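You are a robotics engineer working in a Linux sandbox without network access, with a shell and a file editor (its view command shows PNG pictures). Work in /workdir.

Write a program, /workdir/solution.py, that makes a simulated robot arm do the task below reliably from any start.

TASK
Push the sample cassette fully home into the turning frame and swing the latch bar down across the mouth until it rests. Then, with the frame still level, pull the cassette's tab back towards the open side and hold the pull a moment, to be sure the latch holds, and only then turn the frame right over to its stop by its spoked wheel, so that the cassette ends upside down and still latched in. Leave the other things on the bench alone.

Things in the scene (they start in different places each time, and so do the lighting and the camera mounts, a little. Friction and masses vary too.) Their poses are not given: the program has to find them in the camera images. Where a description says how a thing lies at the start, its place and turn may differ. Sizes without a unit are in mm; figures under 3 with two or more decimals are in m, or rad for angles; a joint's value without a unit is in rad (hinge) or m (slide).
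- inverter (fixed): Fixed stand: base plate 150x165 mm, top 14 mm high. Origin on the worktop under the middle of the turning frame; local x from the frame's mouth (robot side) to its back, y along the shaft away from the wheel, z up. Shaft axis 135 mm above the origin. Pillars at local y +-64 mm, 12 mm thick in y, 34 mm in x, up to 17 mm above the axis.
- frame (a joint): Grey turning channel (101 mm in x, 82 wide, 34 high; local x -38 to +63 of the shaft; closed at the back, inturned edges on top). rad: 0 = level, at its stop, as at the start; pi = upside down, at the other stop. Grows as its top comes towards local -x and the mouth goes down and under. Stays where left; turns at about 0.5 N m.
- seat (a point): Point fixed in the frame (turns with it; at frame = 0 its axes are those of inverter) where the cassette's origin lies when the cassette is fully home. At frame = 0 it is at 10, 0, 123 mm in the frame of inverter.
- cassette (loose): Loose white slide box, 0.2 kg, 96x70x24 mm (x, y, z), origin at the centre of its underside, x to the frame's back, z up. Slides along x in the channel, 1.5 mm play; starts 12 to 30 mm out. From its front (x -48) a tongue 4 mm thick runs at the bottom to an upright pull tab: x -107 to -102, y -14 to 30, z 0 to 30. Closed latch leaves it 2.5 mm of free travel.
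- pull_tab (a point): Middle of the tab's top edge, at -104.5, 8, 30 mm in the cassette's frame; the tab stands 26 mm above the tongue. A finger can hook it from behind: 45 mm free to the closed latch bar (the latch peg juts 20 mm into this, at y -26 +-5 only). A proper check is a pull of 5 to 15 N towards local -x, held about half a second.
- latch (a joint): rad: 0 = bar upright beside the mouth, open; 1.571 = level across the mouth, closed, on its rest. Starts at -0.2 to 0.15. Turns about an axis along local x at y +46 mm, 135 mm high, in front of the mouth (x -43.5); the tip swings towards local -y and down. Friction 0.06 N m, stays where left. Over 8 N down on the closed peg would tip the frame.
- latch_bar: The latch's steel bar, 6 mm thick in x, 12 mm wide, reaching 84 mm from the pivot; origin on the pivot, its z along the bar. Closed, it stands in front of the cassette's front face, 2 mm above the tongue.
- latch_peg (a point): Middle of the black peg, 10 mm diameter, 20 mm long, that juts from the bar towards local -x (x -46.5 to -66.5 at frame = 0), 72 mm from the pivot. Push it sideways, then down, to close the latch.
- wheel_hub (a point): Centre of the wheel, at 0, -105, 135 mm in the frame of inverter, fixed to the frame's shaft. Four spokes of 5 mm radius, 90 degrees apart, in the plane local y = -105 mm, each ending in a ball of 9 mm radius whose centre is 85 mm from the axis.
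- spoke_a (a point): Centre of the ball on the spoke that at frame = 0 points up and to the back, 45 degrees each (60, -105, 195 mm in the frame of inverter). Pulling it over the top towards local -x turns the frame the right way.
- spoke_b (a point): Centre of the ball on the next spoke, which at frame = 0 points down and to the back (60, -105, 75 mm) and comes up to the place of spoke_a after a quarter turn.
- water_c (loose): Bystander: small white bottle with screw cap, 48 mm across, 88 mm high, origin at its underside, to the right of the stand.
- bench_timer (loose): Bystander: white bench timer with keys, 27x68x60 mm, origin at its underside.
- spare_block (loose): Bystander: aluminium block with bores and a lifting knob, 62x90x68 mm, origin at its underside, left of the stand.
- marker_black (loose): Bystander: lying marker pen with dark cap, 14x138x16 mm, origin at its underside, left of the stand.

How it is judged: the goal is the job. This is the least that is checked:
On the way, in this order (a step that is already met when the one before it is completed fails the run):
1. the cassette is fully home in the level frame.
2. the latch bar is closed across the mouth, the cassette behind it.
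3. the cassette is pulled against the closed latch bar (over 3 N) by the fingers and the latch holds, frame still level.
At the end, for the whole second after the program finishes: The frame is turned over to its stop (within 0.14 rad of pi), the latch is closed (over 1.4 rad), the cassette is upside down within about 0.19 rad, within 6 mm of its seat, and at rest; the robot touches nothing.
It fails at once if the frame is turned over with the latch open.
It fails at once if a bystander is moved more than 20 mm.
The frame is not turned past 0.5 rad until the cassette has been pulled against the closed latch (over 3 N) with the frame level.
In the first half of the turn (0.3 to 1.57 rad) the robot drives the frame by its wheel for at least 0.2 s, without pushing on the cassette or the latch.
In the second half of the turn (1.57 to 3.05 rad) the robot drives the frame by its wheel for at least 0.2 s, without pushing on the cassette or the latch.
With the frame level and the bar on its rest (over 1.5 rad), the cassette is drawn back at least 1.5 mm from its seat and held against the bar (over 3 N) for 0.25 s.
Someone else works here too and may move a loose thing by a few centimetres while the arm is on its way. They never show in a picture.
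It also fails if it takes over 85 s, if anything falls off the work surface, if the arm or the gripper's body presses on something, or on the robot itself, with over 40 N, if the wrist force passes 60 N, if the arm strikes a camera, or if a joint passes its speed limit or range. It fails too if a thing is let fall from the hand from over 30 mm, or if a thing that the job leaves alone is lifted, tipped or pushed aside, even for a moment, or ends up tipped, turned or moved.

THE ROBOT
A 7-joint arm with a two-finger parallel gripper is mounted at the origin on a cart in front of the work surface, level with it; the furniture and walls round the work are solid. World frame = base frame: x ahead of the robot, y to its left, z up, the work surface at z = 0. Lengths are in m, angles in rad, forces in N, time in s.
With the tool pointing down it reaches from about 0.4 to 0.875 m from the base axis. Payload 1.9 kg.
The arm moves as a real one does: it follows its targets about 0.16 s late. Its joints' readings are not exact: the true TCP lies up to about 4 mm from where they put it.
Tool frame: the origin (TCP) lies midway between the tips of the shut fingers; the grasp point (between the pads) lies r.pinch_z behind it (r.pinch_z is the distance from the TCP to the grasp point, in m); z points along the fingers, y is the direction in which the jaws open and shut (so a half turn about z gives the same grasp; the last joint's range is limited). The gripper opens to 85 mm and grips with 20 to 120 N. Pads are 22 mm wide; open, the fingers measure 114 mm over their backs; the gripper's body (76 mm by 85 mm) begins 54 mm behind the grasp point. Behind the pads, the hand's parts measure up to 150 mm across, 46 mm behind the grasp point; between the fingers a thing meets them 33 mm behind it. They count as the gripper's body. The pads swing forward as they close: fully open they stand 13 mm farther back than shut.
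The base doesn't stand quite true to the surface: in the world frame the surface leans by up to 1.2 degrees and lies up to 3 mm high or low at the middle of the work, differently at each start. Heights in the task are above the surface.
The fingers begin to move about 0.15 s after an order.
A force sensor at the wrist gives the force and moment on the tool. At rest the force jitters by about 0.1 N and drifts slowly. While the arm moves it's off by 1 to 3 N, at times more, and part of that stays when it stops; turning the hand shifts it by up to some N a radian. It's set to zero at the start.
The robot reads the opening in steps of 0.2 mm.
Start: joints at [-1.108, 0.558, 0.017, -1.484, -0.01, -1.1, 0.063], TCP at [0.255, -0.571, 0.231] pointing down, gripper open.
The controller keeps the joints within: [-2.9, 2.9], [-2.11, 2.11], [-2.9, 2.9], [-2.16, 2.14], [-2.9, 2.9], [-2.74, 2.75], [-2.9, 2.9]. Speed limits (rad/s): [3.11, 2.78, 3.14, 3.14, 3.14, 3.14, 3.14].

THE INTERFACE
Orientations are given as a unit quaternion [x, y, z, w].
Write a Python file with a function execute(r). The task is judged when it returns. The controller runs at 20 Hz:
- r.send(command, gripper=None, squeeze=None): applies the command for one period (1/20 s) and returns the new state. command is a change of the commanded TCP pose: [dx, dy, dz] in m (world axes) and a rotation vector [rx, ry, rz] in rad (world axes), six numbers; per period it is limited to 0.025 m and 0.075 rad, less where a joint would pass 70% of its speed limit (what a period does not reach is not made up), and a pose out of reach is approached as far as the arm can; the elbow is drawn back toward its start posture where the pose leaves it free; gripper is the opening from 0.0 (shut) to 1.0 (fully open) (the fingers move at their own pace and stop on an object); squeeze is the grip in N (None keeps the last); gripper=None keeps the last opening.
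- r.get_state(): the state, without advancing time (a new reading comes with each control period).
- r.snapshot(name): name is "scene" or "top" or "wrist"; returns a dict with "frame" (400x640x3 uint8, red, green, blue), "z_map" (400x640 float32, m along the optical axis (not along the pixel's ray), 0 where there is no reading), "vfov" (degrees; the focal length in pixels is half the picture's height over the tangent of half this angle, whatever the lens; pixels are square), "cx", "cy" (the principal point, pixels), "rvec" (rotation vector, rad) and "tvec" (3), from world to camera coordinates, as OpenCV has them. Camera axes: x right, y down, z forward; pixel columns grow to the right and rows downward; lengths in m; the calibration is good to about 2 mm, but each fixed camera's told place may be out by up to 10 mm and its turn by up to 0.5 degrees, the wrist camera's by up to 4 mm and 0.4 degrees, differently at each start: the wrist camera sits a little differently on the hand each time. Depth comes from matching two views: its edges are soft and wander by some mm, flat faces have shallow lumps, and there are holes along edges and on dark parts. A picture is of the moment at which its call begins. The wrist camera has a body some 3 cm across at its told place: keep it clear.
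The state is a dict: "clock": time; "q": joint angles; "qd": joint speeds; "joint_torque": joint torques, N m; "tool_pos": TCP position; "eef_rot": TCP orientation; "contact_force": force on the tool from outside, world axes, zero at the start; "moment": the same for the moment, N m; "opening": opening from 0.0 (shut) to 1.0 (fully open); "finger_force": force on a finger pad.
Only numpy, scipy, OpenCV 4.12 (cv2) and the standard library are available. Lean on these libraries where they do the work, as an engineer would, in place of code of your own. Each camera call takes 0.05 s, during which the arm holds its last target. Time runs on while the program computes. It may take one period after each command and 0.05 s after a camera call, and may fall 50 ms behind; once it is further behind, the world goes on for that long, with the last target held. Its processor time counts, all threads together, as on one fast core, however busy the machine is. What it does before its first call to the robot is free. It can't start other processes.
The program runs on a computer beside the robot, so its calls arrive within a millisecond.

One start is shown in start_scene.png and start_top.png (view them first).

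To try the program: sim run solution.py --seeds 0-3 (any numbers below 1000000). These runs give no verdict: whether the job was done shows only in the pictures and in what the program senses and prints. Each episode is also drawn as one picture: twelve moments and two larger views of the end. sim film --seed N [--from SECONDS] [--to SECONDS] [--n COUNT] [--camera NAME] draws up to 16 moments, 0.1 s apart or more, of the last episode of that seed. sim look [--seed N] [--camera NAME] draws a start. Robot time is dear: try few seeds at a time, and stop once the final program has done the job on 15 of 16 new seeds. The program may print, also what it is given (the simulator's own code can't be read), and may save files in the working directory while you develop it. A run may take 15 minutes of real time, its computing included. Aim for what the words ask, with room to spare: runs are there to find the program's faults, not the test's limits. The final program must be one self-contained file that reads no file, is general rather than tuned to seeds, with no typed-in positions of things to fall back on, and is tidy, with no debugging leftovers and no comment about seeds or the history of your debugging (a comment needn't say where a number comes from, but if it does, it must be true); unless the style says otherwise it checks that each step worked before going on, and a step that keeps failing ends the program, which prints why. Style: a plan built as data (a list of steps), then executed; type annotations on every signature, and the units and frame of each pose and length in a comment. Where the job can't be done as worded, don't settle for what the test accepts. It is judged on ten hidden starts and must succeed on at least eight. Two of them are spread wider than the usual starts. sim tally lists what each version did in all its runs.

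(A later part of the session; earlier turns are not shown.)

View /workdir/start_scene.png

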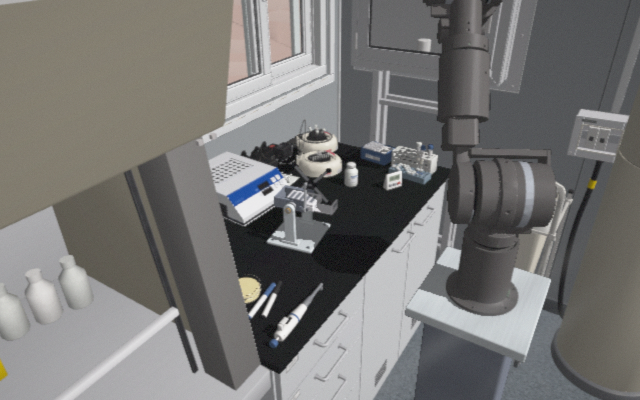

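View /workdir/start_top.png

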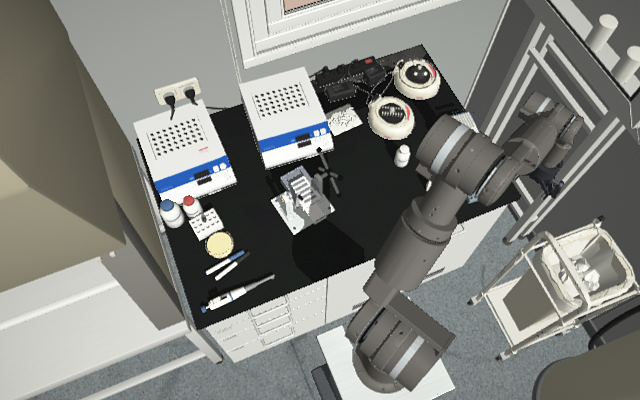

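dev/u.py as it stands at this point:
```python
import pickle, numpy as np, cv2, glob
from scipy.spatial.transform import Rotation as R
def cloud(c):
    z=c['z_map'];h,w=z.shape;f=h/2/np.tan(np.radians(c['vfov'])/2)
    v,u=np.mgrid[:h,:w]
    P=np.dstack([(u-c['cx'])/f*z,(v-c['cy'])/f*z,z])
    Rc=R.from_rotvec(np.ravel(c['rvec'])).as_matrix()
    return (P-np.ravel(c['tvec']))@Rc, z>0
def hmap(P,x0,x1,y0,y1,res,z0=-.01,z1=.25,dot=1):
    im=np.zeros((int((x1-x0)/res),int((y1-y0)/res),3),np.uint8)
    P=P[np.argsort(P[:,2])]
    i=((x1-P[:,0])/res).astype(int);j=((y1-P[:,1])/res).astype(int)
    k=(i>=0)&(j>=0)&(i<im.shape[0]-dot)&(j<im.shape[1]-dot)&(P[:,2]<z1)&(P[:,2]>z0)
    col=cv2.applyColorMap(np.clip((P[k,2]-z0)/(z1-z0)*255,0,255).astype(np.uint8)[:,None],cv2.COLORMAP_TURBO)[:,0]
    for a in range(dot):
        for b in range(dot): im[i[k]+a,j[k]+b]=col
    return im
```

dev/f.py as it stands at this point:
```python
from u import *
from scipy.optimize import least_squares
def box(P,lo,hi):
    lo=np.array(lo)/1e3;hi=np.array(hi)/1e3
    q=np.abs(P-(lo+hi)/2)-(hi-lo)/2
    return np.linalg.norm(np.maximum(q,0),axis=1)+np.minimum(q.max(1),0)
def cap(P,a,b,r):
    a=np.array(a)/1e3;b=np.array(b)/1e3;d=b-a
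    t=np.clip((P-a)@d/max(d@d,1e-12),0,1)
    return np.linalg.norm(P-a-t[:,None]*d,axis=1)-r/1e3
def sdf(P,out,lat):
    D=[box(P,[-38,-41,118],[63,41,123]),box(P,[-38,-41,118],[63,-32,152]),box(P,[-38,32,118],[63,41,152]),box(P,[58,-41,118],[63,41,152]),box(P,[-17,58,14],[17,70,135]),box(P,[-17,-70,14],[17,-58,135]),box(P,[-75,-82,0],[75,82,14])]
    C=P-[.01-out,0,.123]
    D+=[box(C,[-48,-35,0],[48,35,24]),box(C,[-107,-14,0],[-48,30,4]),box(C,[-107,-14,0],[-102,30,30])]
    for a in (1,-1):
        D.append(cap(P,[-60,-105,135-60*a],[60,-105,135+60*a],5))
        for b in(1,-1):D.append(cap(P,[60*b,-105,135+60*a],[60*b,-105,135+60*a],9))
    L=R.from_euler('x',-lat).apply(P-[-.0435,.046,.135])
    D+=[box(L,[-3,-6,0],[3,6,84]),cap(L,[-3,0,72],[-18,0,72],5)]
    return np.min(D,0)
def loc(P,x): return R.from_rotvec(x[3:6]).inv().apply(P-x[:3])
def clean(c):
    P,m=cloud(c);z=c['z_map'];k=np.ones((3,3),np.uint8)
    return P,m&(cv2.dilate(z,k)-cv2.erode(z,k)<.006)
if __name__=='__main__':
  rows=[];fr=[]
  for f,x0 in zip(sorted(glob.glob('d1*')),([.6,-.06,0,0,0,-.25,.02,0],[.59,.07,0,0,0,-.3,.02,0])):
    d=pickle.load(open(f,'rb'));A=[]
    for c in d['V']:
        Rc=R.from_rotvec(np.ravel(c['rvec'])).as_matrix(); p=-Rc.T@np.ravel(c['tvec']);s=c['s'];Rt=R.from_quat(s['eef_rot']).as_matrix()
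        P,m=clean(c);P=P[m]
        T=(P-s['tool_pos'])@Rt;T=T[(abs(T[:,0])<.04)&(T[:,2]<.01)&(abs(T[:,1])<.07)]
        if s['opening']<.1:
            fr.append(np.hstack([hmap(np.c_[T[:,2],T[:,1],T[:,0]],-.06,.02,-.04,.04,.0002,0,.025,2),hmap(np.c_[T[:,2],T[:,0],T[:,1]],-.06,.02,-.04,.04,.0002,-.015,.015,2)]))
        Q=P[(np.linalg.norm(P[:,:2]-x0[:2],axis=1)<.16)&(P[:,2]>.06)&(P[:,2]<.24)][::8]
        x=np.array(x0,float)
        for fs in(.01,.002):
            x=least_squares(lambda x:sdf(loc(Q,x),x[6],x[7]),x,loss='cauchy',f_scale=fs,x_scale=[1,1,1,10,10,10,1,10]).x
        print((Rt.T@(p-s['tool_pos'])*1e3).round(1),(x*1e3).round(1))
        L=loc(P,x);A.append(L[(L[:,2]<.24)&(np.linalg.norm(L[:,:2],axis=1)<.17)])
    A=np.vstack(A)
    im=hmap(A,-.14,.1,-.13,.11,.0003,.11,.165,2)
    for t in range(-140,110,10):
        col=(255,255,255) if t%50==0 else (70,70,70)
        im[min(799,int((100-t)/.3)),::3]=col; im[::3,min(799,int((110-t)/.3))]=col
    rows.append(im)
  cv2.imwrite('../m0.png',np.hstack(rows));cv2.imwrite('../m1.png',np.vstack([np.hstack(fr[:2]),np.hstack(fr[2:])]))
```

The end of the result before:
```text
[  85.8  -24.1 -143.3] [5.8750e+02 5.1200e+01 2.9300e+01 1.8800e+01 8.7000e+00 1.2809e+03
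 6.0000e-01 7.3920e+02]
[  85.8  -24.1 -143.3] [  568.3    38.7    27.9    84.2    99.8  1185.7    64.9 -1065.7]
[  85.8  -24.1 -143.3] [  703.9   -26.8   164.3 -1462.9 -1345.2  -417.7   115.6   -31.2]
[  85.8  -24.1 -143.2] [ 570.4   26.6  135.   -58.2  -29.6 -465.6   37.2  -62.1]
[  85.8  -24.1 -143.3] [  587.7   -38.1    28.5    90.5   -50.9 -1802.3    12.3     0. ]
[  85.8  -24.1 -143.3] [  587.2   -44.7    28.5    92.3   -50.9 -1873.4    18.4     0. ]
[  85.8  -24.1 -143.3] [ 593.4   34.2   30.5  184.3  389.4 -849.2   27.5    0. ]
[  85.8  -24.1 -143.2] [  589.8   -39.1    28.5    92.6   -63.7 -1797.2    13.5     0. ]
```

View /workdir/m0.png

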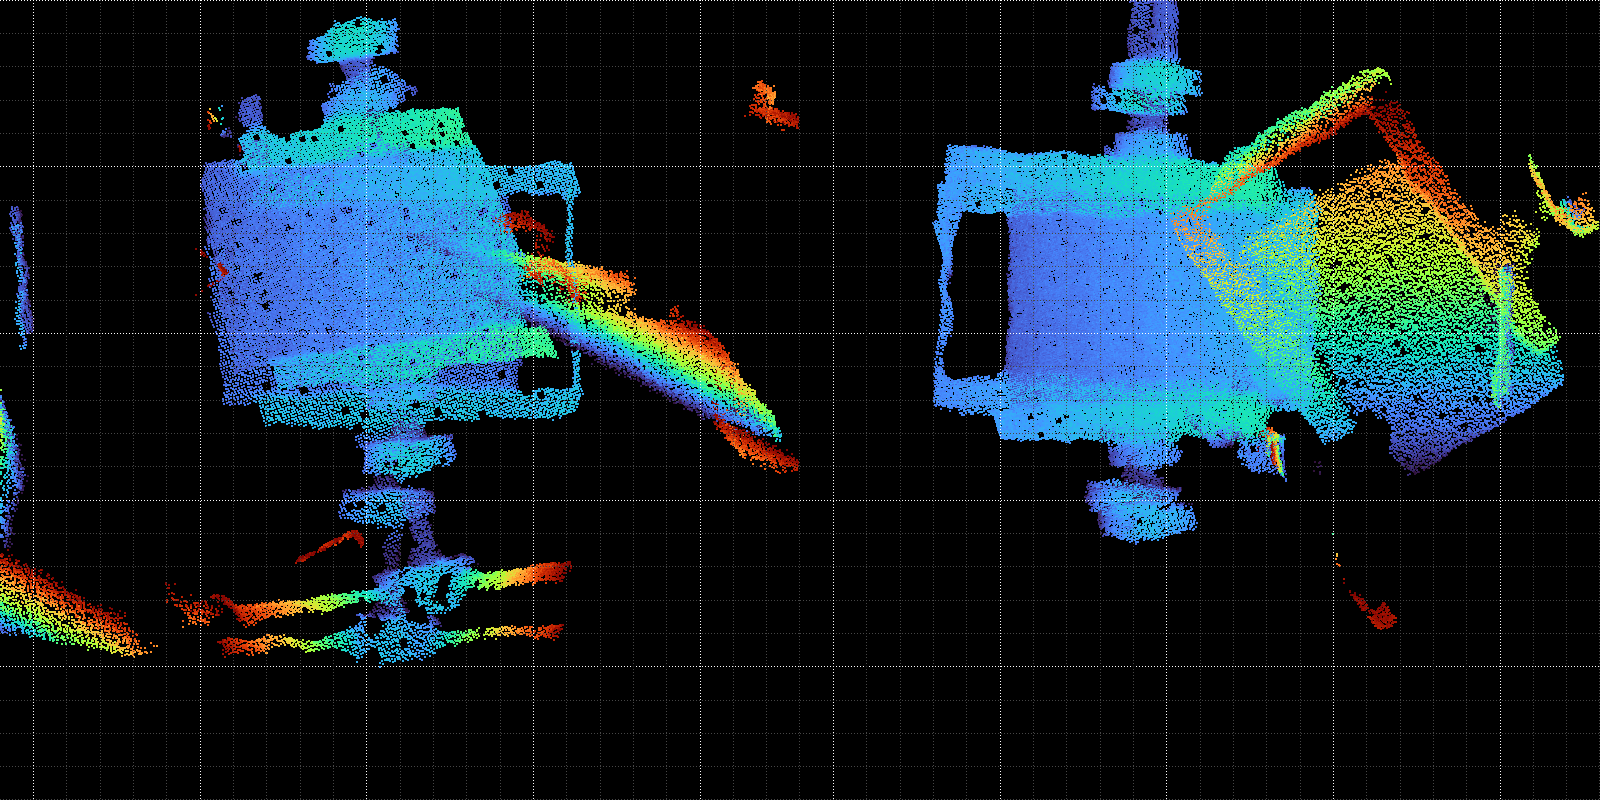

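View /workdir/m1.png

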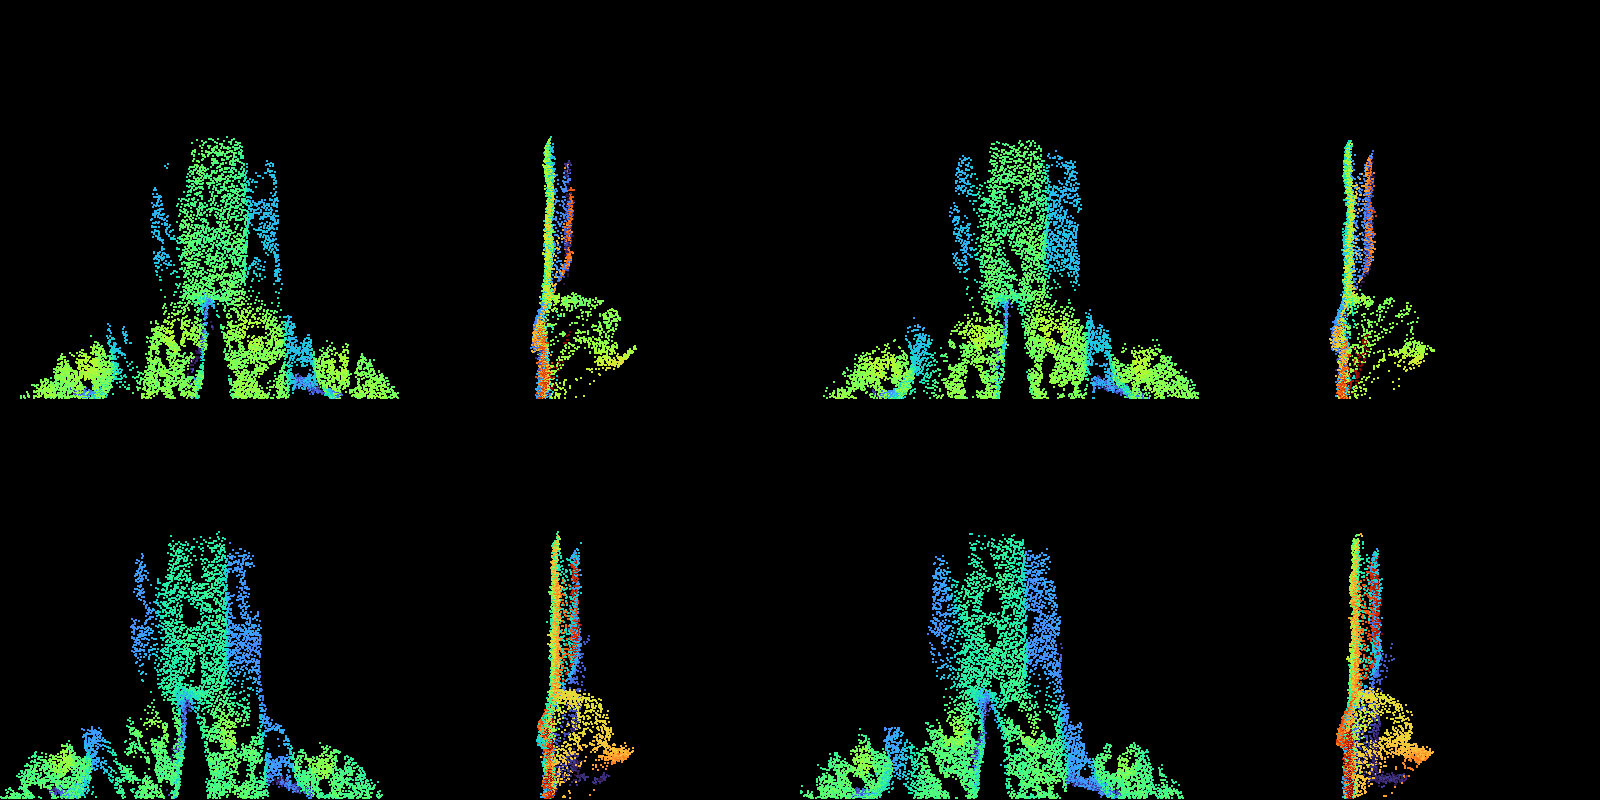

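```bash
cd /workdir/dev; python3 - <<'E'
s=open('f.py').read()
s=s.replace("x=least_squares(lambda x:sdf(loc(Q,x),x[6],x[7]),x,loss='cauchy',f_scale=fs,x_scale=[1,1,1,10,10,10,1,10]).x",
"S=np.array([1,1,1,3,3,10,1,10])*1e-3;x=x+S*least_squares(lambda e:sdf(loc(Q,x+S*e),*(x+S*e)[6:])*1e3,np.zeros(8),loss='cauchy',f_scale=fs*1e3).x")
s=s.replace("(.01,.002)","(.005,.0015)").replace("from u import *","from u import *\nnp.set_printoptions(suppress=True,linewidth=150)").replace("x0[:2],axis=1)<.16)&(P[:,2]>.06)","x0[:2],axis=1)<.15)&(P[:,2]>.11)")
open('f.py','w').write(s)
E
time python3 f.py
```

View /workdir/m0.png

```text
[  85.8  -24.1 -143.3] [  592.5    40.      3.4   133.7   111.7   554.3    27.5 -2087.7]
[  85.8  -24.1 -143.3] [  618.2     0.4    31.    -89.4   -57.5  -921.5    74.8 -3169. ]
[  85.8  -24.1 -143.3] [ 587.2   58.1    0.4   -4.1   12.1 -243.1    8.5  249.9]
[  85.8  -24.1 -143.2] [ 655.6  -17.4   38.9 -200.3 -376.5 -544.3   89.2 -203.5]
[  85.8  -24.1 -143.3] [  589.5   -38.4    27.8   100.    -63.4 -1797.3    76.8     0. ]
[  85.8  -24.1 -143.3] [ 546.8  100.3   95.1  552.2  568.9 -202.2   76.5    0. ]
[  85.8  -24.1 -143.3] [  584.1   -58.3    12.2  -455.4   198.4 -1152.3    15.1     0. ]
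[  85.8  -24.1 -143.2] [  591.7   -35.7    28.6   113.    -54.9 -1803.2    17.8     0. ]

real	0m18.317s
user	0m37.947s
sys	0m0.245s
```

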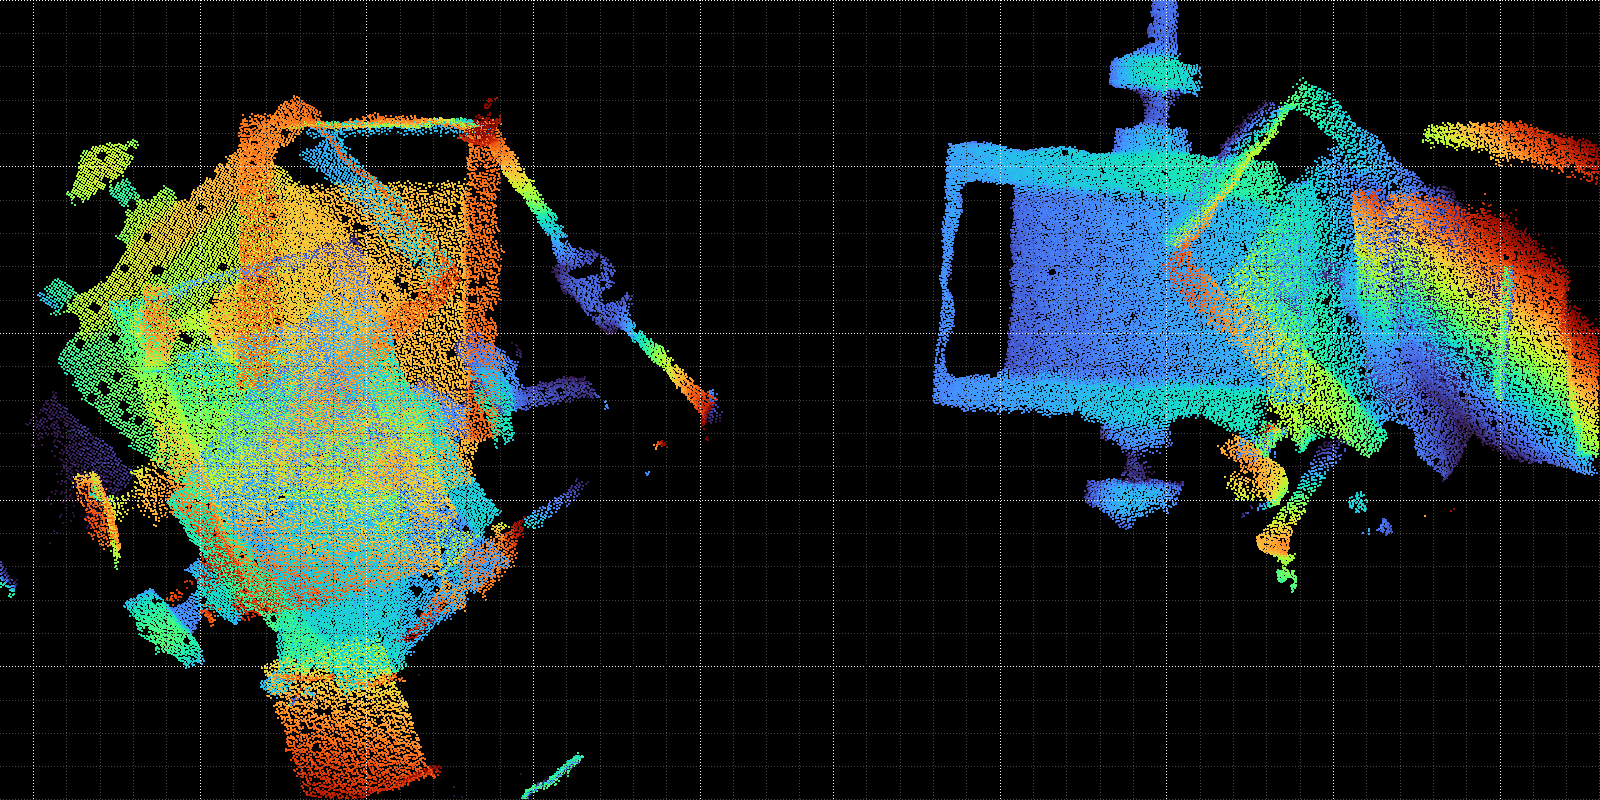

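```bash
cd /workdir/dev; sed -i 's/zip(sorted(glob.glob(.d1\*.)),/zip(sorted(glob.glob("d1*"))[::-1],/' f.py; OMP_NUM_THREADS=1 python3 f.py
```

View /workdir/m0.png

```text
[  85.8  -24.1 -143.3] [ 580.4  -51.7    1.1   18.8    0.4 -286.    11.    78.6]
[  85.8  -24.1 -143.3] [ 583.9  -53.2    1.5   17.5    2.1 -320.3   15.1   93.9]
[  85.8  -24.1 -143.3] [ 578.9  -53.7    1.4    7.3    2.7 -260.7    9.6   47.3]
[  85.8  -24.1 -143.2] [ 582.   -51.7    1.6   11.    -5.4 -285.5   10.2   35.7]
[  85.8  -24.1 -143.3] [ 593.7   60.4    0.5   -0.7   16.8 -251.6   14.6  -38.2]
[  85.8  -24.1 -143.3] [ 593.2   60.8    0.1    0.1   17.6 -247.4   14.2  -40.4]
[  85.8  -24.1 -143.3] [ 587.3   58.8    0.4   -0.6   12.5 -254.1    7.9  -57.2]
[  85.8  -24.1 -143.2] [ 596.6   56.5    0.3   -4.5   14.4 -241.3   13.8  -49.7]
```

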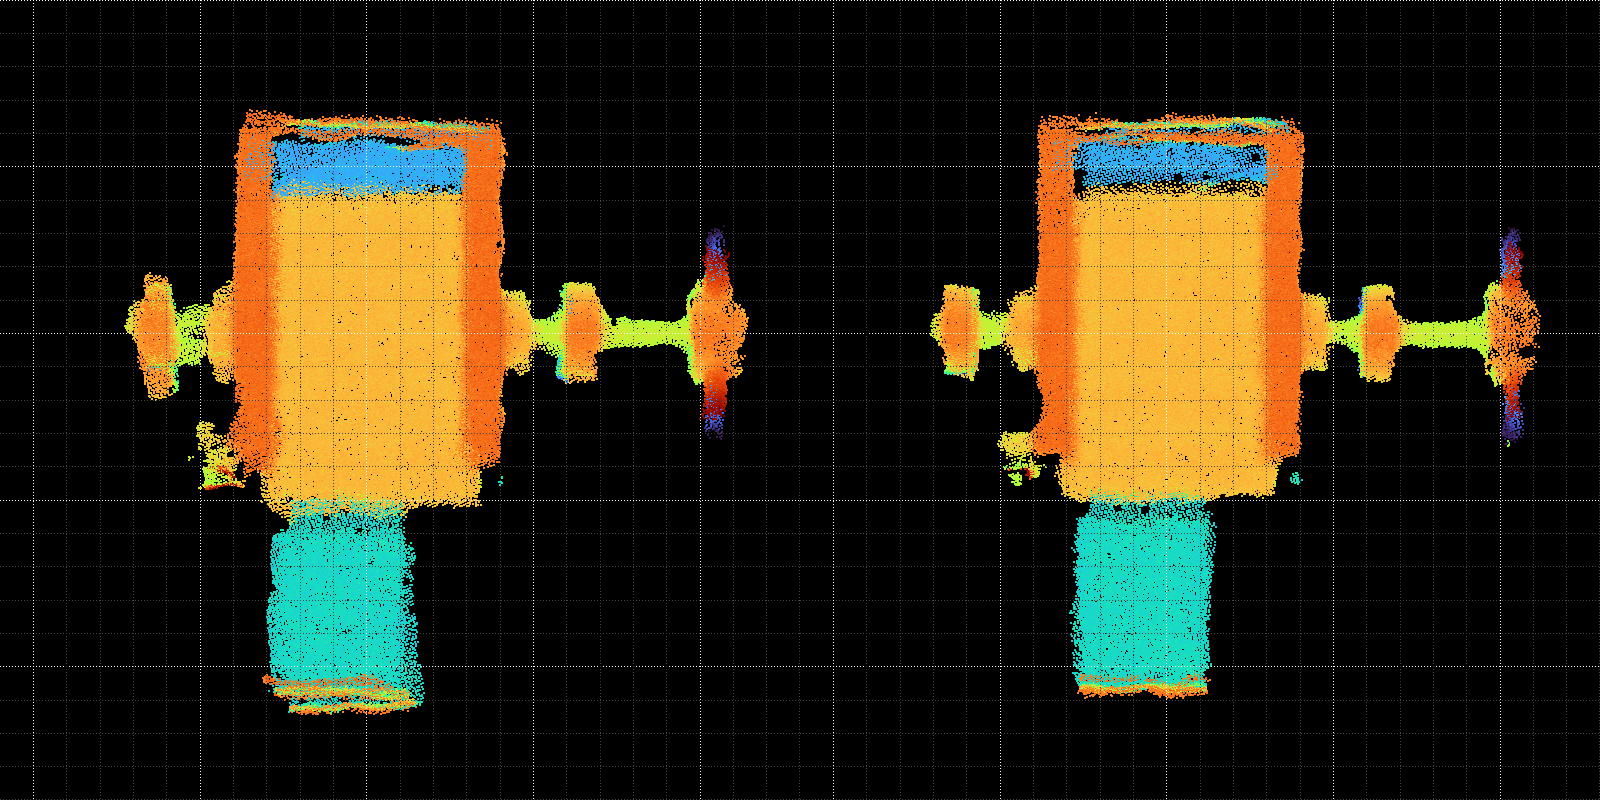

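```bash
cd /workdir; cat > solution.py <<'E'
"""Load, latch, check and invert the sample cassette.

The stand is found in the top camera, then measured by fitting its solid model to the wrist
camera's depth. All work is done with the shut fingers. PLAN lists the steps; each gives its
moves as data and is checked, by sight and by touch, before the next begins.

Units: m, rad, N, s, except where a comment says mm.
Frames: "world" is the robot base; "stand" is the inverter's (x mouth to back, y away from the
wheel, z up); "tool" has its origin at the TCP and z along the fingers.
"""
from __future__ import annotations

from dataclasses import dataclass, replace
from typing import Any, Callable, Sequence

import cv2
import numpy as np
from scipy.optimize import least_squares
from scipy.spatial.transform import Rotation

Array = np.ndarray
MM = 1e-3
DT = 0.05  # s, control period

# Task geometry, m, stand frame with the turning frame level.
AXIS = np.array([0.0, 0.0, 0.135])
SEAT = np.array([0.010, 0.0, 0.123])
LATCH_PIVOT = np.array([-0.0435, 0.046, 0.135])
TAB_OUTER_X, TAB_INNER_X, TAB_Y = -0.097, -0.092, 0.008  # with the cassette home
BAR_FRONT_X = -0.0465
FREE_TRAVEL = 0.0025  # of the cassette behind the closed latch
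PEG_ARM, PEG_RADIUS = 0.072, 0.005
WHEEL_Y, WHEEL_ARM, BALL_RADIUS = -0.105, 0.085, 0.009

# Half sizes of the shut fingertips, m, along tool x and tool y.
TIP_HALF_X, TIP_HALF_Y = 0.011, 0.008

LOOK_FROM = (-0.045, -0.035, 0.300)  # m, stand frame: TCP place with the whole stand in view
CLEAR_Z = 0.250  # m, stand frame: TCP height that clears the open latch and the wheel
TRANSIT_Z = 0.340  # m, world: TCP height for crossing the bench


class StepFailed(Exception):
    """A move or a check went wrong; the message says how."""


def require(condition: bool, complaint: str) -> None:
    if not condition:
        raise StepFailed(complaint)


# ---------------------------------------------------------------- solid model of the stand
# Each function gives the signed distance (mm) of points (n x 3, mm) from a solid.

def box(p: Array, low: Sequence[float], high: Sequence[float]) -> Array:
    q = np.maximum(np.asarray(low) - p, p - np.asarray(high)).T
    return np.sqrt((np.maximum(q, 0.0) ** 2).sum(0)) + np.minimum(np.maximum(np.maximum(q[0], q[1]), q[2]), 0.0)


def rod(p: Array, start: Sequence[float], end: Sequence[float], radius: float) -> Array:
    along, rel = np.subtract(end, start), p - np.asarray(start)
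    share = np.clip(rel @ along / max(along @ along, 1e-9), 0.0, 1.0)
    return np.linalg.norm(rel - share[:, None] * along, axis=1) - radius


def disc(p: Array, y_low: float, y_high: float, radius: float) -> Array:
    """A cylinder on the y axis."""
    radial = np.hypot(p[:, 0], p[:, 2]) - radius
    axial = np.maximum(y_low - p[:, 1], p[:, 1] - y_high)
    return np.hypot(np.maximum(radial, 0.0), np.maximum(axial, 0.0)) + np.minimum(np.maximum(radial, axial), 0.0)


def fixed_distance(p: Array) -> Array:
    """Worktop, base plate, pillars, shaft and hubs; p is measured from the shaft's middle."""
    both = np.abs(p)
    both[:, 2] = p[:, 2]
    return np.min([p[:, 2] + 135, box(p, (-75, -82, -135), (75, 82, -121)),
                   box(both, (-17, 58, -121), (17, 70, 0)), disc(both, 58, 70, 17), disc(both, 41, 50, 15),
                   disc(both, 41, 72, 6), disc(p, -105, -41, 6), disc(p, -114, -96, 16)], axis=0)


def frame_distance(p: Array) -> Array:
    """Channel and wheel; p is measured from the shaft's middle and turns with the frame."""
    sides = np.column_stack([p[:, 0], np.abs(p[:, 1]), p[:, 2]])
    quadrant = np.column_stack([np.abs(p[:, 0]), p[:, 1], np.abs(p[:, 2])])
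    ball = (60, -105, 60)
    return np.min([box(p, (-38, -41, -17), (63, 41, -12)), box(p, (58, -41, -17), (63, 41, 17)),
                   box(sides, (-38, 36.5, -17), (63, 41, 17)), box(sides, (-38, 29, 13.5), (63, 41, 17)),
                   rod(quadrant, (0, -105, 0), ball, 5), rod(quadrant, ball, ball, 9)], axis=0)


def cassette_distance(p: Array) -> Array:
    """Box, tongue and tab; p is in the cassette's frame."""
    return np.min([box(p, (-48, -35, 0), (48, 35, 24)), box(p, (-107, -14, 0), (-48, 30, 4)),
                   box(p, (-107, -14, 0), (-102, 30, 30))], axis=0)


def latch_distance(p: Array) -> Array:
    """Bar and peg; p is in the latch bar's frame."""
    return np.minimum(box(p, (-3, -6, -6), (3, 6, 84)), rod(p, (-3, 0, 72), (-19, 0, 72), 5))


@dataclass(frozen=True)
class Scene:
    origin: Array  # m, world: the stand's origin
    turn: Rotation  # stand axes to world axes
    out: float = 0.02  # m, how far the cassette is from its seat
    latch: float = 0.0  # rad
    frame: float = 0.0  # rad

    def to_world(self, points: Array) -> Array:
        return self.turn.apply(points) + self.origin

    def to_stand(self, points: Array) -> Array:
        return (points - self.origin) @ self.turn.as_matrix()

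    def distance(self, points: Array) -> Array:
        """Signed distance (mm) of points (m, world) from the model."""
        still = (self.to_stand(points) - AXIS) / MM
        turning = still @ Rotation.from_rotvec([0.0, -self.frame, 0.0]).as_matrix()
        on_cassette = turning - (SEAT - AXIS - [self.out, 0.0, 0.0]) / MM
        on_latch = (turning - (LATCH_PIVOT - AXIS) / MM) @ Rotation.from_rotvec([self.latch, 0.0, 0.0]).as_matrix()
        return np.min([fixed_distance(still), frame_distance(turning),
                       cassette_distance(on_cassette), latch_distance(on_latch)], axis=0)

    def nudged(self, change: Array) -> Scene:
        """Each of the nine changes moves the parts it affects by about that many mm."""
        d = change * MM
        return Scene(self.origin + d[:3], Rotation.from_rotvec(d[3:6] * 10) * self.turn,
                     self.out + d[6], self.latch + d[7] * 15, self.frame + d[8] * 10)


# ---------------------------------------------------------------- perception

CELL = 0.005  # m, pitch of the plan-view grids
PLAN_HALF = 30  # cells from the middle of a template to its edge
TALL = (0.110, 0.225)  # m, heights of the stand's upper parts


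def point_cloud(shot: dict[str, Any], max_step: float) -> Array:
    """Points (m, world) of a picture, less those where depth steps by over max_step (m)."""
    depth = shot["z_map"]
    step = cv2.morphologyEx(depth, cv2.MORPH_GRADIENT, np.ones((3, 3), np.uint8))
    rows, cols = np.nonzero((depth > 0) & (step < max_step))
    z = depth[rows, cols]
    focal = depth.shape[0] / 2 / np.tan(np.radians(shot["vfov"]) / 2)
    seen = np.column_stack([(cols - shot["cx"]) * z / focal, (rows - shot["cy"]) * z / focal, z])
    return (seen - np.ravel(shot["tvec"])) @ Rotation.from_rotvec(np.ravel(shot["rvec"])).as_matrix()


def plan_templates() -> list[tuple[float, Array]]:
    """The stand's upper parts seen from above, for each yaw (rad, world) it may have."""
    span = np.arange(-PLAN_HALF, PLAN_HALF + 1) * CELL
    grid = np.stack(np.meshgrid(span, span, np.arange(*TALL, CELL), indexing="ij"), axis=-1)
    inside = Scene(np.zeros(3), Rotation.identity()).distance(grid.reshape(-1, 3)) < 1.0
    plan = inside.reshape(grid.shape[:3]).any(axis=2).astype(np.float32)
    middle = (PLAN_HALF, PLAN_HALF)
    return [(np.radians(degrees), cv2.warpAffine(plan, cv2.getRotationMatrix2D(middle, degrees, 1.0), plan.shape))
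            for degrees in range(-70, 71, 5)]


def find_stand(points: Array, templates: list[tuple[float, Array]]) -> Scene:
    """Rough place of the stand within the arm's reach, from points (m, world)."""
    tall = points[(points[:, 2] > TALL[0]) & (points[:, 2] < TALL[1])]
    edges = [np.arange(0.25, 1.0, CELL), np.arange(-0.6, 0.6, CELL)]  # m, world x and y
    plan = (np.histogram2d(tall[:, 0], tall[:, 1], edges)[0] > 0).astype(np.float32)
    plan = cv2.morphologyEx(plan, cv2.MORPH_CLOSE, np.ones((2, 2), np.uint8))
    matches = [(cv2.minMaxLoc(cv2.matchTemplate(plan, template, cv2.TM_CCOEFF_NORMED)), yaw)
               for yaw, template in templates]
    (_, score, _, (col, row)), yaw = max(matches, key=lambda match: match[0][1])
    require(score > 0.3, f"the stand is not in the picture (best match {score:.2f})")
    origin = np.array([edges[0][row + PLAN_HALF], edges[1][col + PLAN_HALF], 0.0])
    return Scene(origin, Rotation.from_euler("z", yaw))


def thinned(points: Array, count: int) -> Array:
    return points[np.random.default_rng(0).permutation(len(points))[:count]]


def refine(scene: Scene, points: Array, tolerance: float) -> Scene:
    """Fit the model to points (m, world); those over tolerance (mm) away count little."""
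    def misfit(change: Array) -> Array:
        return np.concatenate([scene.nudged(change).distance(points), 0.1 * change])
    return scene.nudged(least_squares(misfit, np.zeros(9), loss="cauchy", f_scale=tolerance,
                                      ftol=1e-3, max_nfev=15).x)


def best_joint(scene: Scene, points: Array, joint: str, values: Array) -> Scene:
    """The scene with the value of one joint that leaves the fewest points unexplained."""
    return min((replace(scene, **{joint: value}) for value in values),
               key=lambda trial: np.minimum(np.abs(trial.distance(points)), 4.0).sum())


def measure(guess: Scene, points: Array, rough: bool) -> Scene:
    """Pose and joints of the stand from wrist camera points (m, world)."""
    local = guess.to_stand(points)
    near = (local[:, 0] > -0.17) & (local[:, 0] < 0.11) & (local[:, 1] > -0.135) & (local[:, 1] < 0.095)
    upper = near & (local[:, 2] > TALL[0]) & (local[:, 2] < 0.235)
    require(upper.sum() > 2000, "the wrist camera does not see the stand")
    flat_top = (np.abs(local[:, 1]) < 0.025) & (local[:, 0] > -0.03) & (local[:, 0] < 0.025)
    detail = thinned(points[upper & ~flat_top], 1300)
    sample = np.vstack([detail, thinned(points[upper & flat_top], 100),
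                        thinned(points[near & (np.abs(local[:, 2]) < 0.025)], 200)])
    if rough:
        scene = refine(guess, sample[::2], 4.0)
    else:
        scene = best_joint(guess, detail[:400], "frame", np.linspace(0.0, np.pi, 41))
    if scene.frame < 0.5:
        scene = best_joint(scene, detail, "out", np.arange(0.0, 0.062, 0.003))
        scene = best_joint(scene, detail, "latch", np.arange(-0.3, 1.65, 0.075))
    scene = refine(scene, sample, 1.5)
    explained = np.mean(np.abs(scene.distance(detail)) < 3.0)
    require(explained > 0.7, f"the model explains only {explained:.0%} of the stand's picture")
    return scene


def camera_error(in_tool: Array) -> Array:
    """How far (m, tool) the wrist camera misplaces the shut fingers, from its points (m, tool)."""
    x, y, z = in_tool.T
    pads = (np.abs(x - TIP_HALF_X) < 0.008) & (np.abs(y) < 0.02) & (z > -0.030) & (z < -0.010)
    require(pads.sum() > 200, "the wrist camera does not see the fingers")
    face_x = np.median(x[pads & (np.abs(y - np.median(y[pads])) < 0.004)])
    face = pads & (np.abs(x - face_x) < 0.001)
    return np.array([face_x - TIP_HALF_X, np.mean(np.percentile(y[face], [5, 95])), 0.0])


# ---------------------------------------------------------------- motion

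@dataclass(frozen=True)
class Glide:
    """Carry the TCP through waypoints (x, y, z in m, stand frame; lean in rad).

    Lean tips the top of the hand towards the stand's +x."""
    path: Sequence[Sequence[float]]
    speed: float = 0.25  # m/s, mean
    max_force: float = 20.0  # N, more than this is an obstacle


@dataclass(frozen=True)
class Press:
    """Feel forward until the force is reached, and hold it."""
    direction: Sequence[float]  # unit vector, stand frame
    force: float  # N
    reach: float  # m, the farthest to go
    hold: float  # s


@dataclass(frozen=True)
class Tare:
    """Come to rest exactly on the last waypoint, touching nothing, and zero the force."""


Move = Glide | Press | Tare


def hand_turn(scene: Scene, lean: float) -> Rotation:
    """Tool axes to world axes: fingers down, jaws along the shaft, camera towards the back."""
    return scene.turn * Rotation.from_euler("xy", [np.pi, lean])


class Arm:
    """Follows paths and feels for contact. Poses are of the TCP, m, world."""

    def __init__(self, robot: Any) -> None:
        self.robot = robot
        self.state = robot.get_state()
        self.goal = self.position  # where the TCP is meant to be
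        self.goal_turn = self.turn
        self.zero = np.zeros(3)  # N, world: the sensor's reading without contact

    @property
    def position(self) -> Array:
        return np.array(self.state["tool_pos"])

    @property
    def turn(self) -> Rotation:
        return Rotation.from_quat(self.state["eef_rot"])

    @property
    def force(self) -> Array:
        return self.state["contact_force"] - self.zero

    def send(self, shift: Array, spin: Array) -> None:
        self.state = self.robot.send(np.concatenate([shift, spin]), gripper=0.0, squeeze=40.0)

    def step_to(self, position: Array, turn: Rotation) -> None:
        self.send(position - self.goal, (turn * self.goal_turn.inv()).as_rotvec())
        self.goal, self.goal_turn = position, turn

    def wait(self, seconds: float) -> None:
        for _ in range(round(seconds / DT)):
            self.step_to(self.goal, self.goal_turn)

    def tare(self) -> None:
        """Take out the controller's standing error, then zero the force."""
        self.wait(0.35)
        self.send(self.goal - self.position, (self.goal_turn * self.turn.inv()).as_rotvec())
        self.wait(0.3)
        self.zero = np.array(self.state["contact_force"])

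    def follow(self, positions: Array, turns: Sequence[Rotation], speed: float, max_force: float) -> None:
        """One smooth start and stop along straight pieces; a force over max_force ends it."""
        points = np.vstack([self.goal, positions])
        spins = np.array([np.zeros(3)] + [(turn * self.goal_turn.inv()).as_rotvec() for turn in turns])
        pieces = np.maximum(np.linalg.norm(np.diff(points, axis=0), axis=1) / speed,
                            np.linalg.norm(np.diff(spins, axis=0), axis=1) / 0.7)  # s; 0.7 rad/s
        knots = np.concatenate([[0.0], np.cumsum(pieces + 1e-6)])
        first_turn = self.goal_turn
        poses = np.hstack([points, spins])
        for share in np.linspace(0.0, 1.0, int(np.ceil(knots[-1] / DT)) + 5)[1:]:
            when = knots[-1] * share ** 2 * (3 - 2 * share)
            pose = np.array([np.interp(when, knots, column) for column in poses.T])
            self.step_to(pose[:3], Rotation.from_rotvec(pose[3:]) * first_turn)
            felt = np.linalg.norm(self.force)
            if felt > max_force:
                self.step_to(self.position + 0.003 * self.force / felt, self.turn)
                raise StepFailed(f"the hand met an obstacle ({felt:.0f} N)")

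    def press(self, direction: Array, force: float, reach: float, hold: float) -> Array:
        """Servo the force along direction (world); returns where the TCP stood while holding."""
        start, held = self.goal, 0.0
        for _ in range(round(8.0 / DT)):
            felt = -self.force @ direction
            held = held + DT if felt > 0.75 * force else 0.0
            if held >= hold:
                return self.position
            require((self.goal - start) @ direction < reach, "the fingers met nothing firm")
            speed = 0.006 * np.clip(1.0 - felt / force, -1.0, 1.0)  # m/s
            self.step_to(self.goal + direction * speed * DT, self.goal_turn)
        raise StepFailed(f"a force of {force:.0f} N could not be held")


class Job:
    """The arm and what is known of the scene."""

    def __init__(self, robot: Any) -> None:
        self.templates = plan_templates()
        self.robot = robot
        self.arm = Arm(robot)
        self.scene: Scene | None = None
        self.touch = np.zeros(3)  # m, stand frame: the TCP during the last Press

    def do(self, move: Move) -> None:
        scene, arm = self.scene, self.arm
        match move:
            case Glide(path, speed, max_force):
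                poses = np.array(path)
                arm.follow(scene.to_world(poses[:, :3]), [hand_turn(scene, lean) for lean in poses[:, 3]],
                           speed, max_force)
            case Press(direction, force, reach, hold):
                self.touch = scene.to_stand(arm.press(scene.turn.apply(direction), force, reach, hold))
            case Tare():
                arm.tare()

    def wrist_points(self) -> Array:
        """What the wrist camera sees (m, world), corrected by where it sees the fingers."""
        self.arm.tare()
        points = point_cloud(self.robot.snapshot("wrist"), 0.006)
        turn = self.arm.turn
        return points - turn.apply(camera_error((points - self.arm.position) @ turn.as_matrix()))

    def look(self) -> None:
        """Rise clear of the stand, go to the viewpoint and measure the scene."""
        x, y, z = self.scene.to_stand(self.arm.goal)
        lean = (self.scene.turn.inv() * self.arm.goal_turn).as_euler("xyz")[1]
        self.do(Glide([(x, y, max(z, CLEAR_Z), lean), (*LOOK_FROM, 0.0)], max_force=35.0))
        self.scene = measure(self.scene, self.wrist_points(), rough=False)

    def survey(self) -> None:
        """Find the stand from afar, cross the bench and find it again from close by."""
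        self.scene = find_stand(point_cloud(self.robot.snapshot("top"), np.inf), self.templates)
        above = self.scene.to_world(np.array([*LOOK_FROM[:2], TRANSIT_Z]))
        raised = np.array([*self.arm.goal[:2], TRANSIT_Z])
        self.arm.follow(np.array([raised, above]), [self.arm.goal_turn, hand_turn(self.scene, 0.0)], 0.25, 35.0)
        points = self.wrist_points()
        self.scene = measure(find_stand(points, self.templates), points, rough=True)


# ---------------------------------------------------------------- the steps
# Waypoints are (x, y, z, lean): m in the stand frame, and rad.

PUSH_LEAN = -0.2  # rad, keeps the gripper's body away from the upright latch
TAB_Z = 0.136  # m, fingertip height at the tab: level with the shaft, so the frame feels no torque
PEG_X = -0.064  # m, the fingers cover the peg and clear the bar


def push_moves(scene: Scene) -> list[Move]:
    home_x = TAB_OUTER_X - TIP_HALF_X
    start_x = home_x - scene.out - 0.035  # room for a cassette that was moved since the picture
    return [
        Glide([(start_x, 0.004, CLEAR_Z, PUSH_LEAN), (start_x, 0.004, 0.175, PUSH_LEAN)]),
        Glide([(start_x, 0.004, TAB_Z, PUSH_LEAN)], speed=0.08),
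        Tare(),
        Glide([(home_x - 0.005, 0.004, TAB_Z, PUSH_LEAN)], speed=0.04, max_force=15.0),
        Press((1.0, 0.0, 0.0), force=8.0, reach=0.015, hold=0.2),
        Glide([(home_x - 0.012, 0.004, TAB_Z, PUSH_LEAN)], speed=0.05),
    ]


def check_home(job: Job) -> None:
    require(abs(job.scene.frame) < 0.06, f"the frame is tipped by {job.scene.frame:.2f} rad")
    require(job.scene.out < 0.002, f"the cassette is still {job.scene.out / MM:.1f} mm out")


def at_peg(angle: float, dy: float, dz: float) -> tuple[float, float, float, float]:
    """The waypoint dy, dz (m, stand frame) from the peg's centre at a latch angle (rad)."""
    return (PEG_X, LATCH_PIVOT[1] - PEG_ARM * np.sin(angle) + dy, LATCH_PIVOT[2] + PEG_ARM * np.cos(angle) + dz, 0.0)


def latch_moves(scene: Scene) -> list[Move]:
    """Sweep the peg over with the fingers' side, then press it down with their tips."""
    swept = 1.0  # rad, where the side push hands over to the push from above
    beside, below = PEG_RADIUS + TIP_HALF_Y, -0.010
    moves: list[Move] = []
    if scene.latch < swept - 0.15:
        start = at_peg(scene.latch, beside + 0.014, below)
        moves += [
            Glide([(*start[:2], CLEAR_Z, 0.0), start], speed=0.15),
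            Tare(),
            Glide([at_peg(angle, beside, below) for angle in np.linspace(scene.latch, swept, 12)],
                  speed=0.05, max_force=10.0),
            Glide([at_peg(swept, beside + 0.008, below), at_peg(swept, beside + 0.008, 0.022),
                   at_peg(swept, 0.0, 0.022)], speed=0.1),
        ]
    else:
        moves += [Glide([(*at_peg(swept, 0.0, 0.0)[:2], CLEAR_Z, 0.0), at_peg(swept, 0.0, 0.022)], speed=0.15)]
    return moves + [
        Tare(),
        Glide([at_peg(angle, 0.0, PEG_RADIUS) for angle in np.linspace(swept, 1.48, 6)], speed=0.035, max_force=7.0),
        Press((0.0, 0.0, -1.0), force=3.5, reach=0.016, hold=0.2),
        Glide([at_peg(np.pi / 2, 0.0, 0.025)], speed=0.06),
    ]


def check_latched(job: Job) -> None:
    above_rest = job.touch[2] - (LATCH_PIVOT[2] + PEG_RADIUS)
    require(above_rest < 0.005, f"the peg stopped {above_rest / MM:.1f} mm above its rest")
    check_still_latched(job)


def check_still_latched(job: Job) -> None:
    require(abs(job.scene.frame) < 0.06, f"the frame is tipped by {job.scene.frame:.2f} rad")
    require(job.scene.latch > 1.48, f"the latch stands at {job.scene.latch:.2f} rad")
    require(job.scene.out < FREE_TRAVEL + 0.003, f"the cassette is {job.scene.out / MM:.1f} mm out")


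def pull_moves(scene: Scene) -> list[Move]:
    """Hook the tab from behind and draw it back against the latch."""
    gap_x = (TAB_INNER_X + BAR_FRONT_X) / 2
    return [
        Glide([(gap_x, TAB_Y, CLEAR_Z, 0.0), (gap_x, TAB_Y, 0.170, 0.0)]),
        Glide([(gap_x, TAB_Y, TAB_Z, 0.0)], speed=0.06, max_force=12.0),
        Tare(),
        Glide([(TAB_INNER_X + TIP_HALF_X + 0.002, TAB_Y, TAB_Z, 0.0)], speed=0.03, max_force=12.0),
        Press((-1.0, 0.0, 0.0), force=10.0, reach=0.015, hold=0.7),
        Glide([(gap_x, TAB_Y, TAB_Z, 0.0)], speed=0.05),
    ]


def check_held(job: Job) -> None:
    drawn = TAB_INNER_X + TIP_HALF_X - job.touch[0]
    require(abs(drawn - FREE_TRAVEL) < 0.005, f"the pull ended {drawn / MM:.1f} mm from the seat")
    check_still_latched(job)


def at_ball(bearing: float, gap: float = 0.0) -> tuple[float, float, float, float]:
    """The waypoint with the fingers' edge gap (m) behind a ball of the wheel.

    bearing (rad) is the spoke's angle from upright towards +x. Past the top the hand leans with
    the spoke; before it the fingers rise along the ball, so that friction helps the turn."""
    lean = min(0.0, 0.7 * bearing)
    overlap = 0.008 + 0.012 * max(0.0, bearing)  # m, fingertip past the ball's centre
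    behind = BALL_RADIUS + TIP_HALF_X + gap
    return (WHEEL_ARM * np.sin(bearing) + behind * np.cos(lean) - overlap * np.sin(lean), WHEEL_Y,
            AXIS[2] + WHEEL_ARM * np.cos(bearing) - behind * np.sin(lean) - overlap * np.cos(lean), lean)


def stroke(first: float, last: float) -> list[Move]:
    """Get behind the ball at bearing first and push it over to bearing last (rad)."""
    start = at_ball(first, gap=0.010)
    return [
        Glide([(*start[:2], CLEAR_Z, start[3])]),
        Glide([start], speed=0.12),
        Tare(),
        Glide([at_ball(bearing) for bearing in np.linspace(first, last, 20)], speed=0.06, max_force=25.0),
    ]


def first_half_moves(scene: Scene) -> list[Move]:
    end = -np.pi / 4
    return stroke(np.pi / 4 - scene.frame, end) + [Glide([at_ball(end, gap=0.012)], speed=0.06, max_force=35.0)]


def check_half_way(job: Job) -> None:
    require(abs(job.scene.frame - np.pi / 2) < 0.2, f"the frame stands at {job.scene.frame:.2f} rad")


def second_half_moves(scene: Scene) -> list[Move]:
    first, stop = 3 * np.pi / 4 - scene.frame, -np.pi / 4
    return stroke(first, min(first, stop + 0.06)) + [
        Press((-np.cos(stop), 0.0, np.sin(stop)), force=15.0, reach=0.018, hold=0.2),
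        Glide([at_ball(stop, gap=0.012)], speed=0.06, max_force=35.0),
    ]


def check_inverted(job: Job) -> None:
    require(abs(job.scene.frame - np.pi) < 0.06, f"the frame stands at {job.scene.frame:.2f} rad")
    require(job.scene.out < 0.006, f"the cassette is {job.scene.out / MM:.1f} mm out")


@dataclass(frozen=True)
class Step:
    name: str
    moves: Callable[[Scene], list[Move]]
    check: Callable[[Job], None]


PLAN = [
    Step("push the cassette home", push_moves, check_home),
    Step("close the latch", latch_moves, check_latched),
    Step("pull the tab against the latch", pull_moves, check_held),
    Step("turn the frame half way", first_half_moves, check_half_way),
    Step("turn the frame to its stop", second_half_moves, check_inverted),
]
TRIES = 3


def attempt(name: str, action: Callable[[], None]) -> bool:
    """Run an action until it works, at most TRIES times."""
    for number in range(1, TRIES + 1):
        try:
            action()
            return True
        except StepFailed as failure:
            print(f"{name}, try {number}: {failure}")
    print(f"stopped: could not {name}")
    return False


def perform(job: Job, step: Step) -> None:
    """Make the step's moves, look again however they ended, and check the result."""
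    try:
        for move in step.moves(job.scene):
            job.do(move)
    finally:
        job.look()
    step.check(job)


def execute(r: Any) -> None:
    job = Job(r)
    if not (attempt("find the stand", job.survey) and attempt("measure the stand", job.look)):
        return
    for step in PLAN:
        if not attempt(step.name, lambda: perform(job, step)):
            return
    print("done: the cassette is latched in and upside down")
E
cat > dev/t1.py <<'E'
import sys,time;sys.path.insert(0,'..')
from u import *
import solution as S
np.set_printoptions(suppress=True,linewidth=150,precision=1)
def show(s): return (s.origin*1e3,s.turn.as_euler('xyz')*1e3,round(s.out*1e3,1),round(s.latch,3),round(s.frame,3))
if __name__=='__main__':
 T=S.plan_templates()
 for f in sorted(glob.glob('d1*')):
  d=pickle.load(open(f,'rb'))
  t=time.time();print('top',show(S.find_stand(S.point_cloud(d['top'],np.inf),T)),time.time()-t)
  for c in d['V']:
    t=time.time();P=S.point_cloud(c,.006);g=S.find_stand(P,T);s=S.measure(g,P,True);t1=time.time();s2=S.measure(s,P,False)
    print(' ',show(g)[:2],show(s),round(t1-t,2));print('     ',show(s2),round(time.time()-t1,2))
    if c['s']['opening']<.1:print('   cam',1e3*S.camera_error((P-c['s']['tool_pos'])@R.from_quat(c['s']['eef_rot']).as_matrix()))
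E
cd dev; OMP_NUM_THREADS=1 python3 t1.py
```

```text
top (array([595.,  70.,   0.]), array([   0. ,    0. , -261.8]), 20.0, 0.0, 0.0) 0.07856917381286621
  (array([600.,  65.,   0.]), array([   0. ,    0. , -261.8])) (array([592.8,  59.7,   0.5]), array([  -4.9,   22.6, -252.4]), np.float64(14.7), np.float64(-0.042), np.float64(0.007)) 0.38
      (array([592.2,  59.8,   0.6]), array([  -5.6,   22.5, -250.3]), np.float64(14.2), np.float64(-0.059), np.float64(0.004)) 0.19
  (array([600.,  60.,   0.]), array([   0. ,    0. , -261.8])) (array([592. ,  59.5,   0.2]), array([  -6.2,   23.3, -245.9]), np.float64(14.2), np.float64(-0.005), np.float64(0.006)) 0.3
      (array([592.1,  59.5,   0.2]), array([  -5.6,   22.5, -244. ]), np.float64(14.2), np.float64(-0.004), np.float64(0.004)) 0.21
   cam [-0.8 -2.7  0. ]
  (array([595.,  60.,   0.]), array([   0. ,    0. , -261.8])) (array([590.9,  55.6,   0.4]), array([  -8.5,   17.9, -248. ]), np.float64(13.4), np.float64(-0.018), np.float64(0.006)) 0.4
      (array([591. ,  55.4,   0.5]), array([  -7.6,   17.5, -253.7]), np.float64(12.9), np.float64(-0.018), np.float64(0.007)) 0.24
   cam [-0.6 -2.8  0. ]
  (array([605.,  60.,   0.]), array([   0. ,    0. , -261.8])) (array([596.4,  57.7,   0.4]), array([  -3.3,   18.3, -251.8]), np.float64(9.5), np.float64(0.056), np.float64(0.005)) 0.29
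      (array([596.7,  57.1,   0.3]), array([  -4.5,   17.6, -248.3]), np.float64(9.3), np.float64(-0.042), np.float64(0.004)) 0.23
top (array([595., -60.,   0.]), array([   0. ,    0. , -261.8]), 20.0, 0.0, 0.0) 0.04798173904418945
  (array([585., -50.,   0.]), array([   0. ,    0. , -261.8])) (array([579.6, -52.6,   0.9]), array([  16.3,    6.3, -288.2]), np.float64(15.9), np.float64(0.076), np.float64(0.002)) 0.36
      (array([580.1, -52.8,   1. ]), array([  17.7,    5. , -290.9]), np.float64(16.3), np.float64(0.061), np.float64(0.001)) 0.2
  (array([585., -55.,   0.]), array([   0. ,    0. , -261.8])) (array([580.4, -53.1,   1.3]), array([  17.2,    2.5, -286.3]), np.float64(11.2), np.float64(0.051), np.float64(-0.003)) 0.29
      (array([580.6, -53.1,   1.4]), array([  17.8,    2.2, -284.4]), np.float64(16.0), np.float64(0.045), np.float64(-0.002)) 0.17
   cam [-1.9  1.1  0. ]
  (array([585., -55.,   0.]), array([   0. ,    0. , -261.8])) (array([583.8, -56.3,   1.3]), array([   7.6,   -1.3, -292. ]), np.float64(15.1), np.float64(0.052), np.float64(-0.005)) 0.23
      (array([583.7, -56.2,   1.3]), array([   8.2,   -0. , -290. ]), np.float64(15.3), np.float64(0.052), np.float64(-0.004)) 0.16
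   cam [-2.   1.5  0. ]
  (array([585., -50.,   0.]), array([   0. ,    0. , -261.8])) (array([582.6, -50.6,   1.5]), array([  15.7,   -4.2, -285.8]), np.float64(15.5), np.float64(0.042), np.float64(-0.0)) 0.34
      (array([582.8, -50.7,   1.5]), array([  16.1,   -4.7, -286.9]), np.float64(15.3), np.float64(0.044), np.float64(-0.0)) 0.27
```

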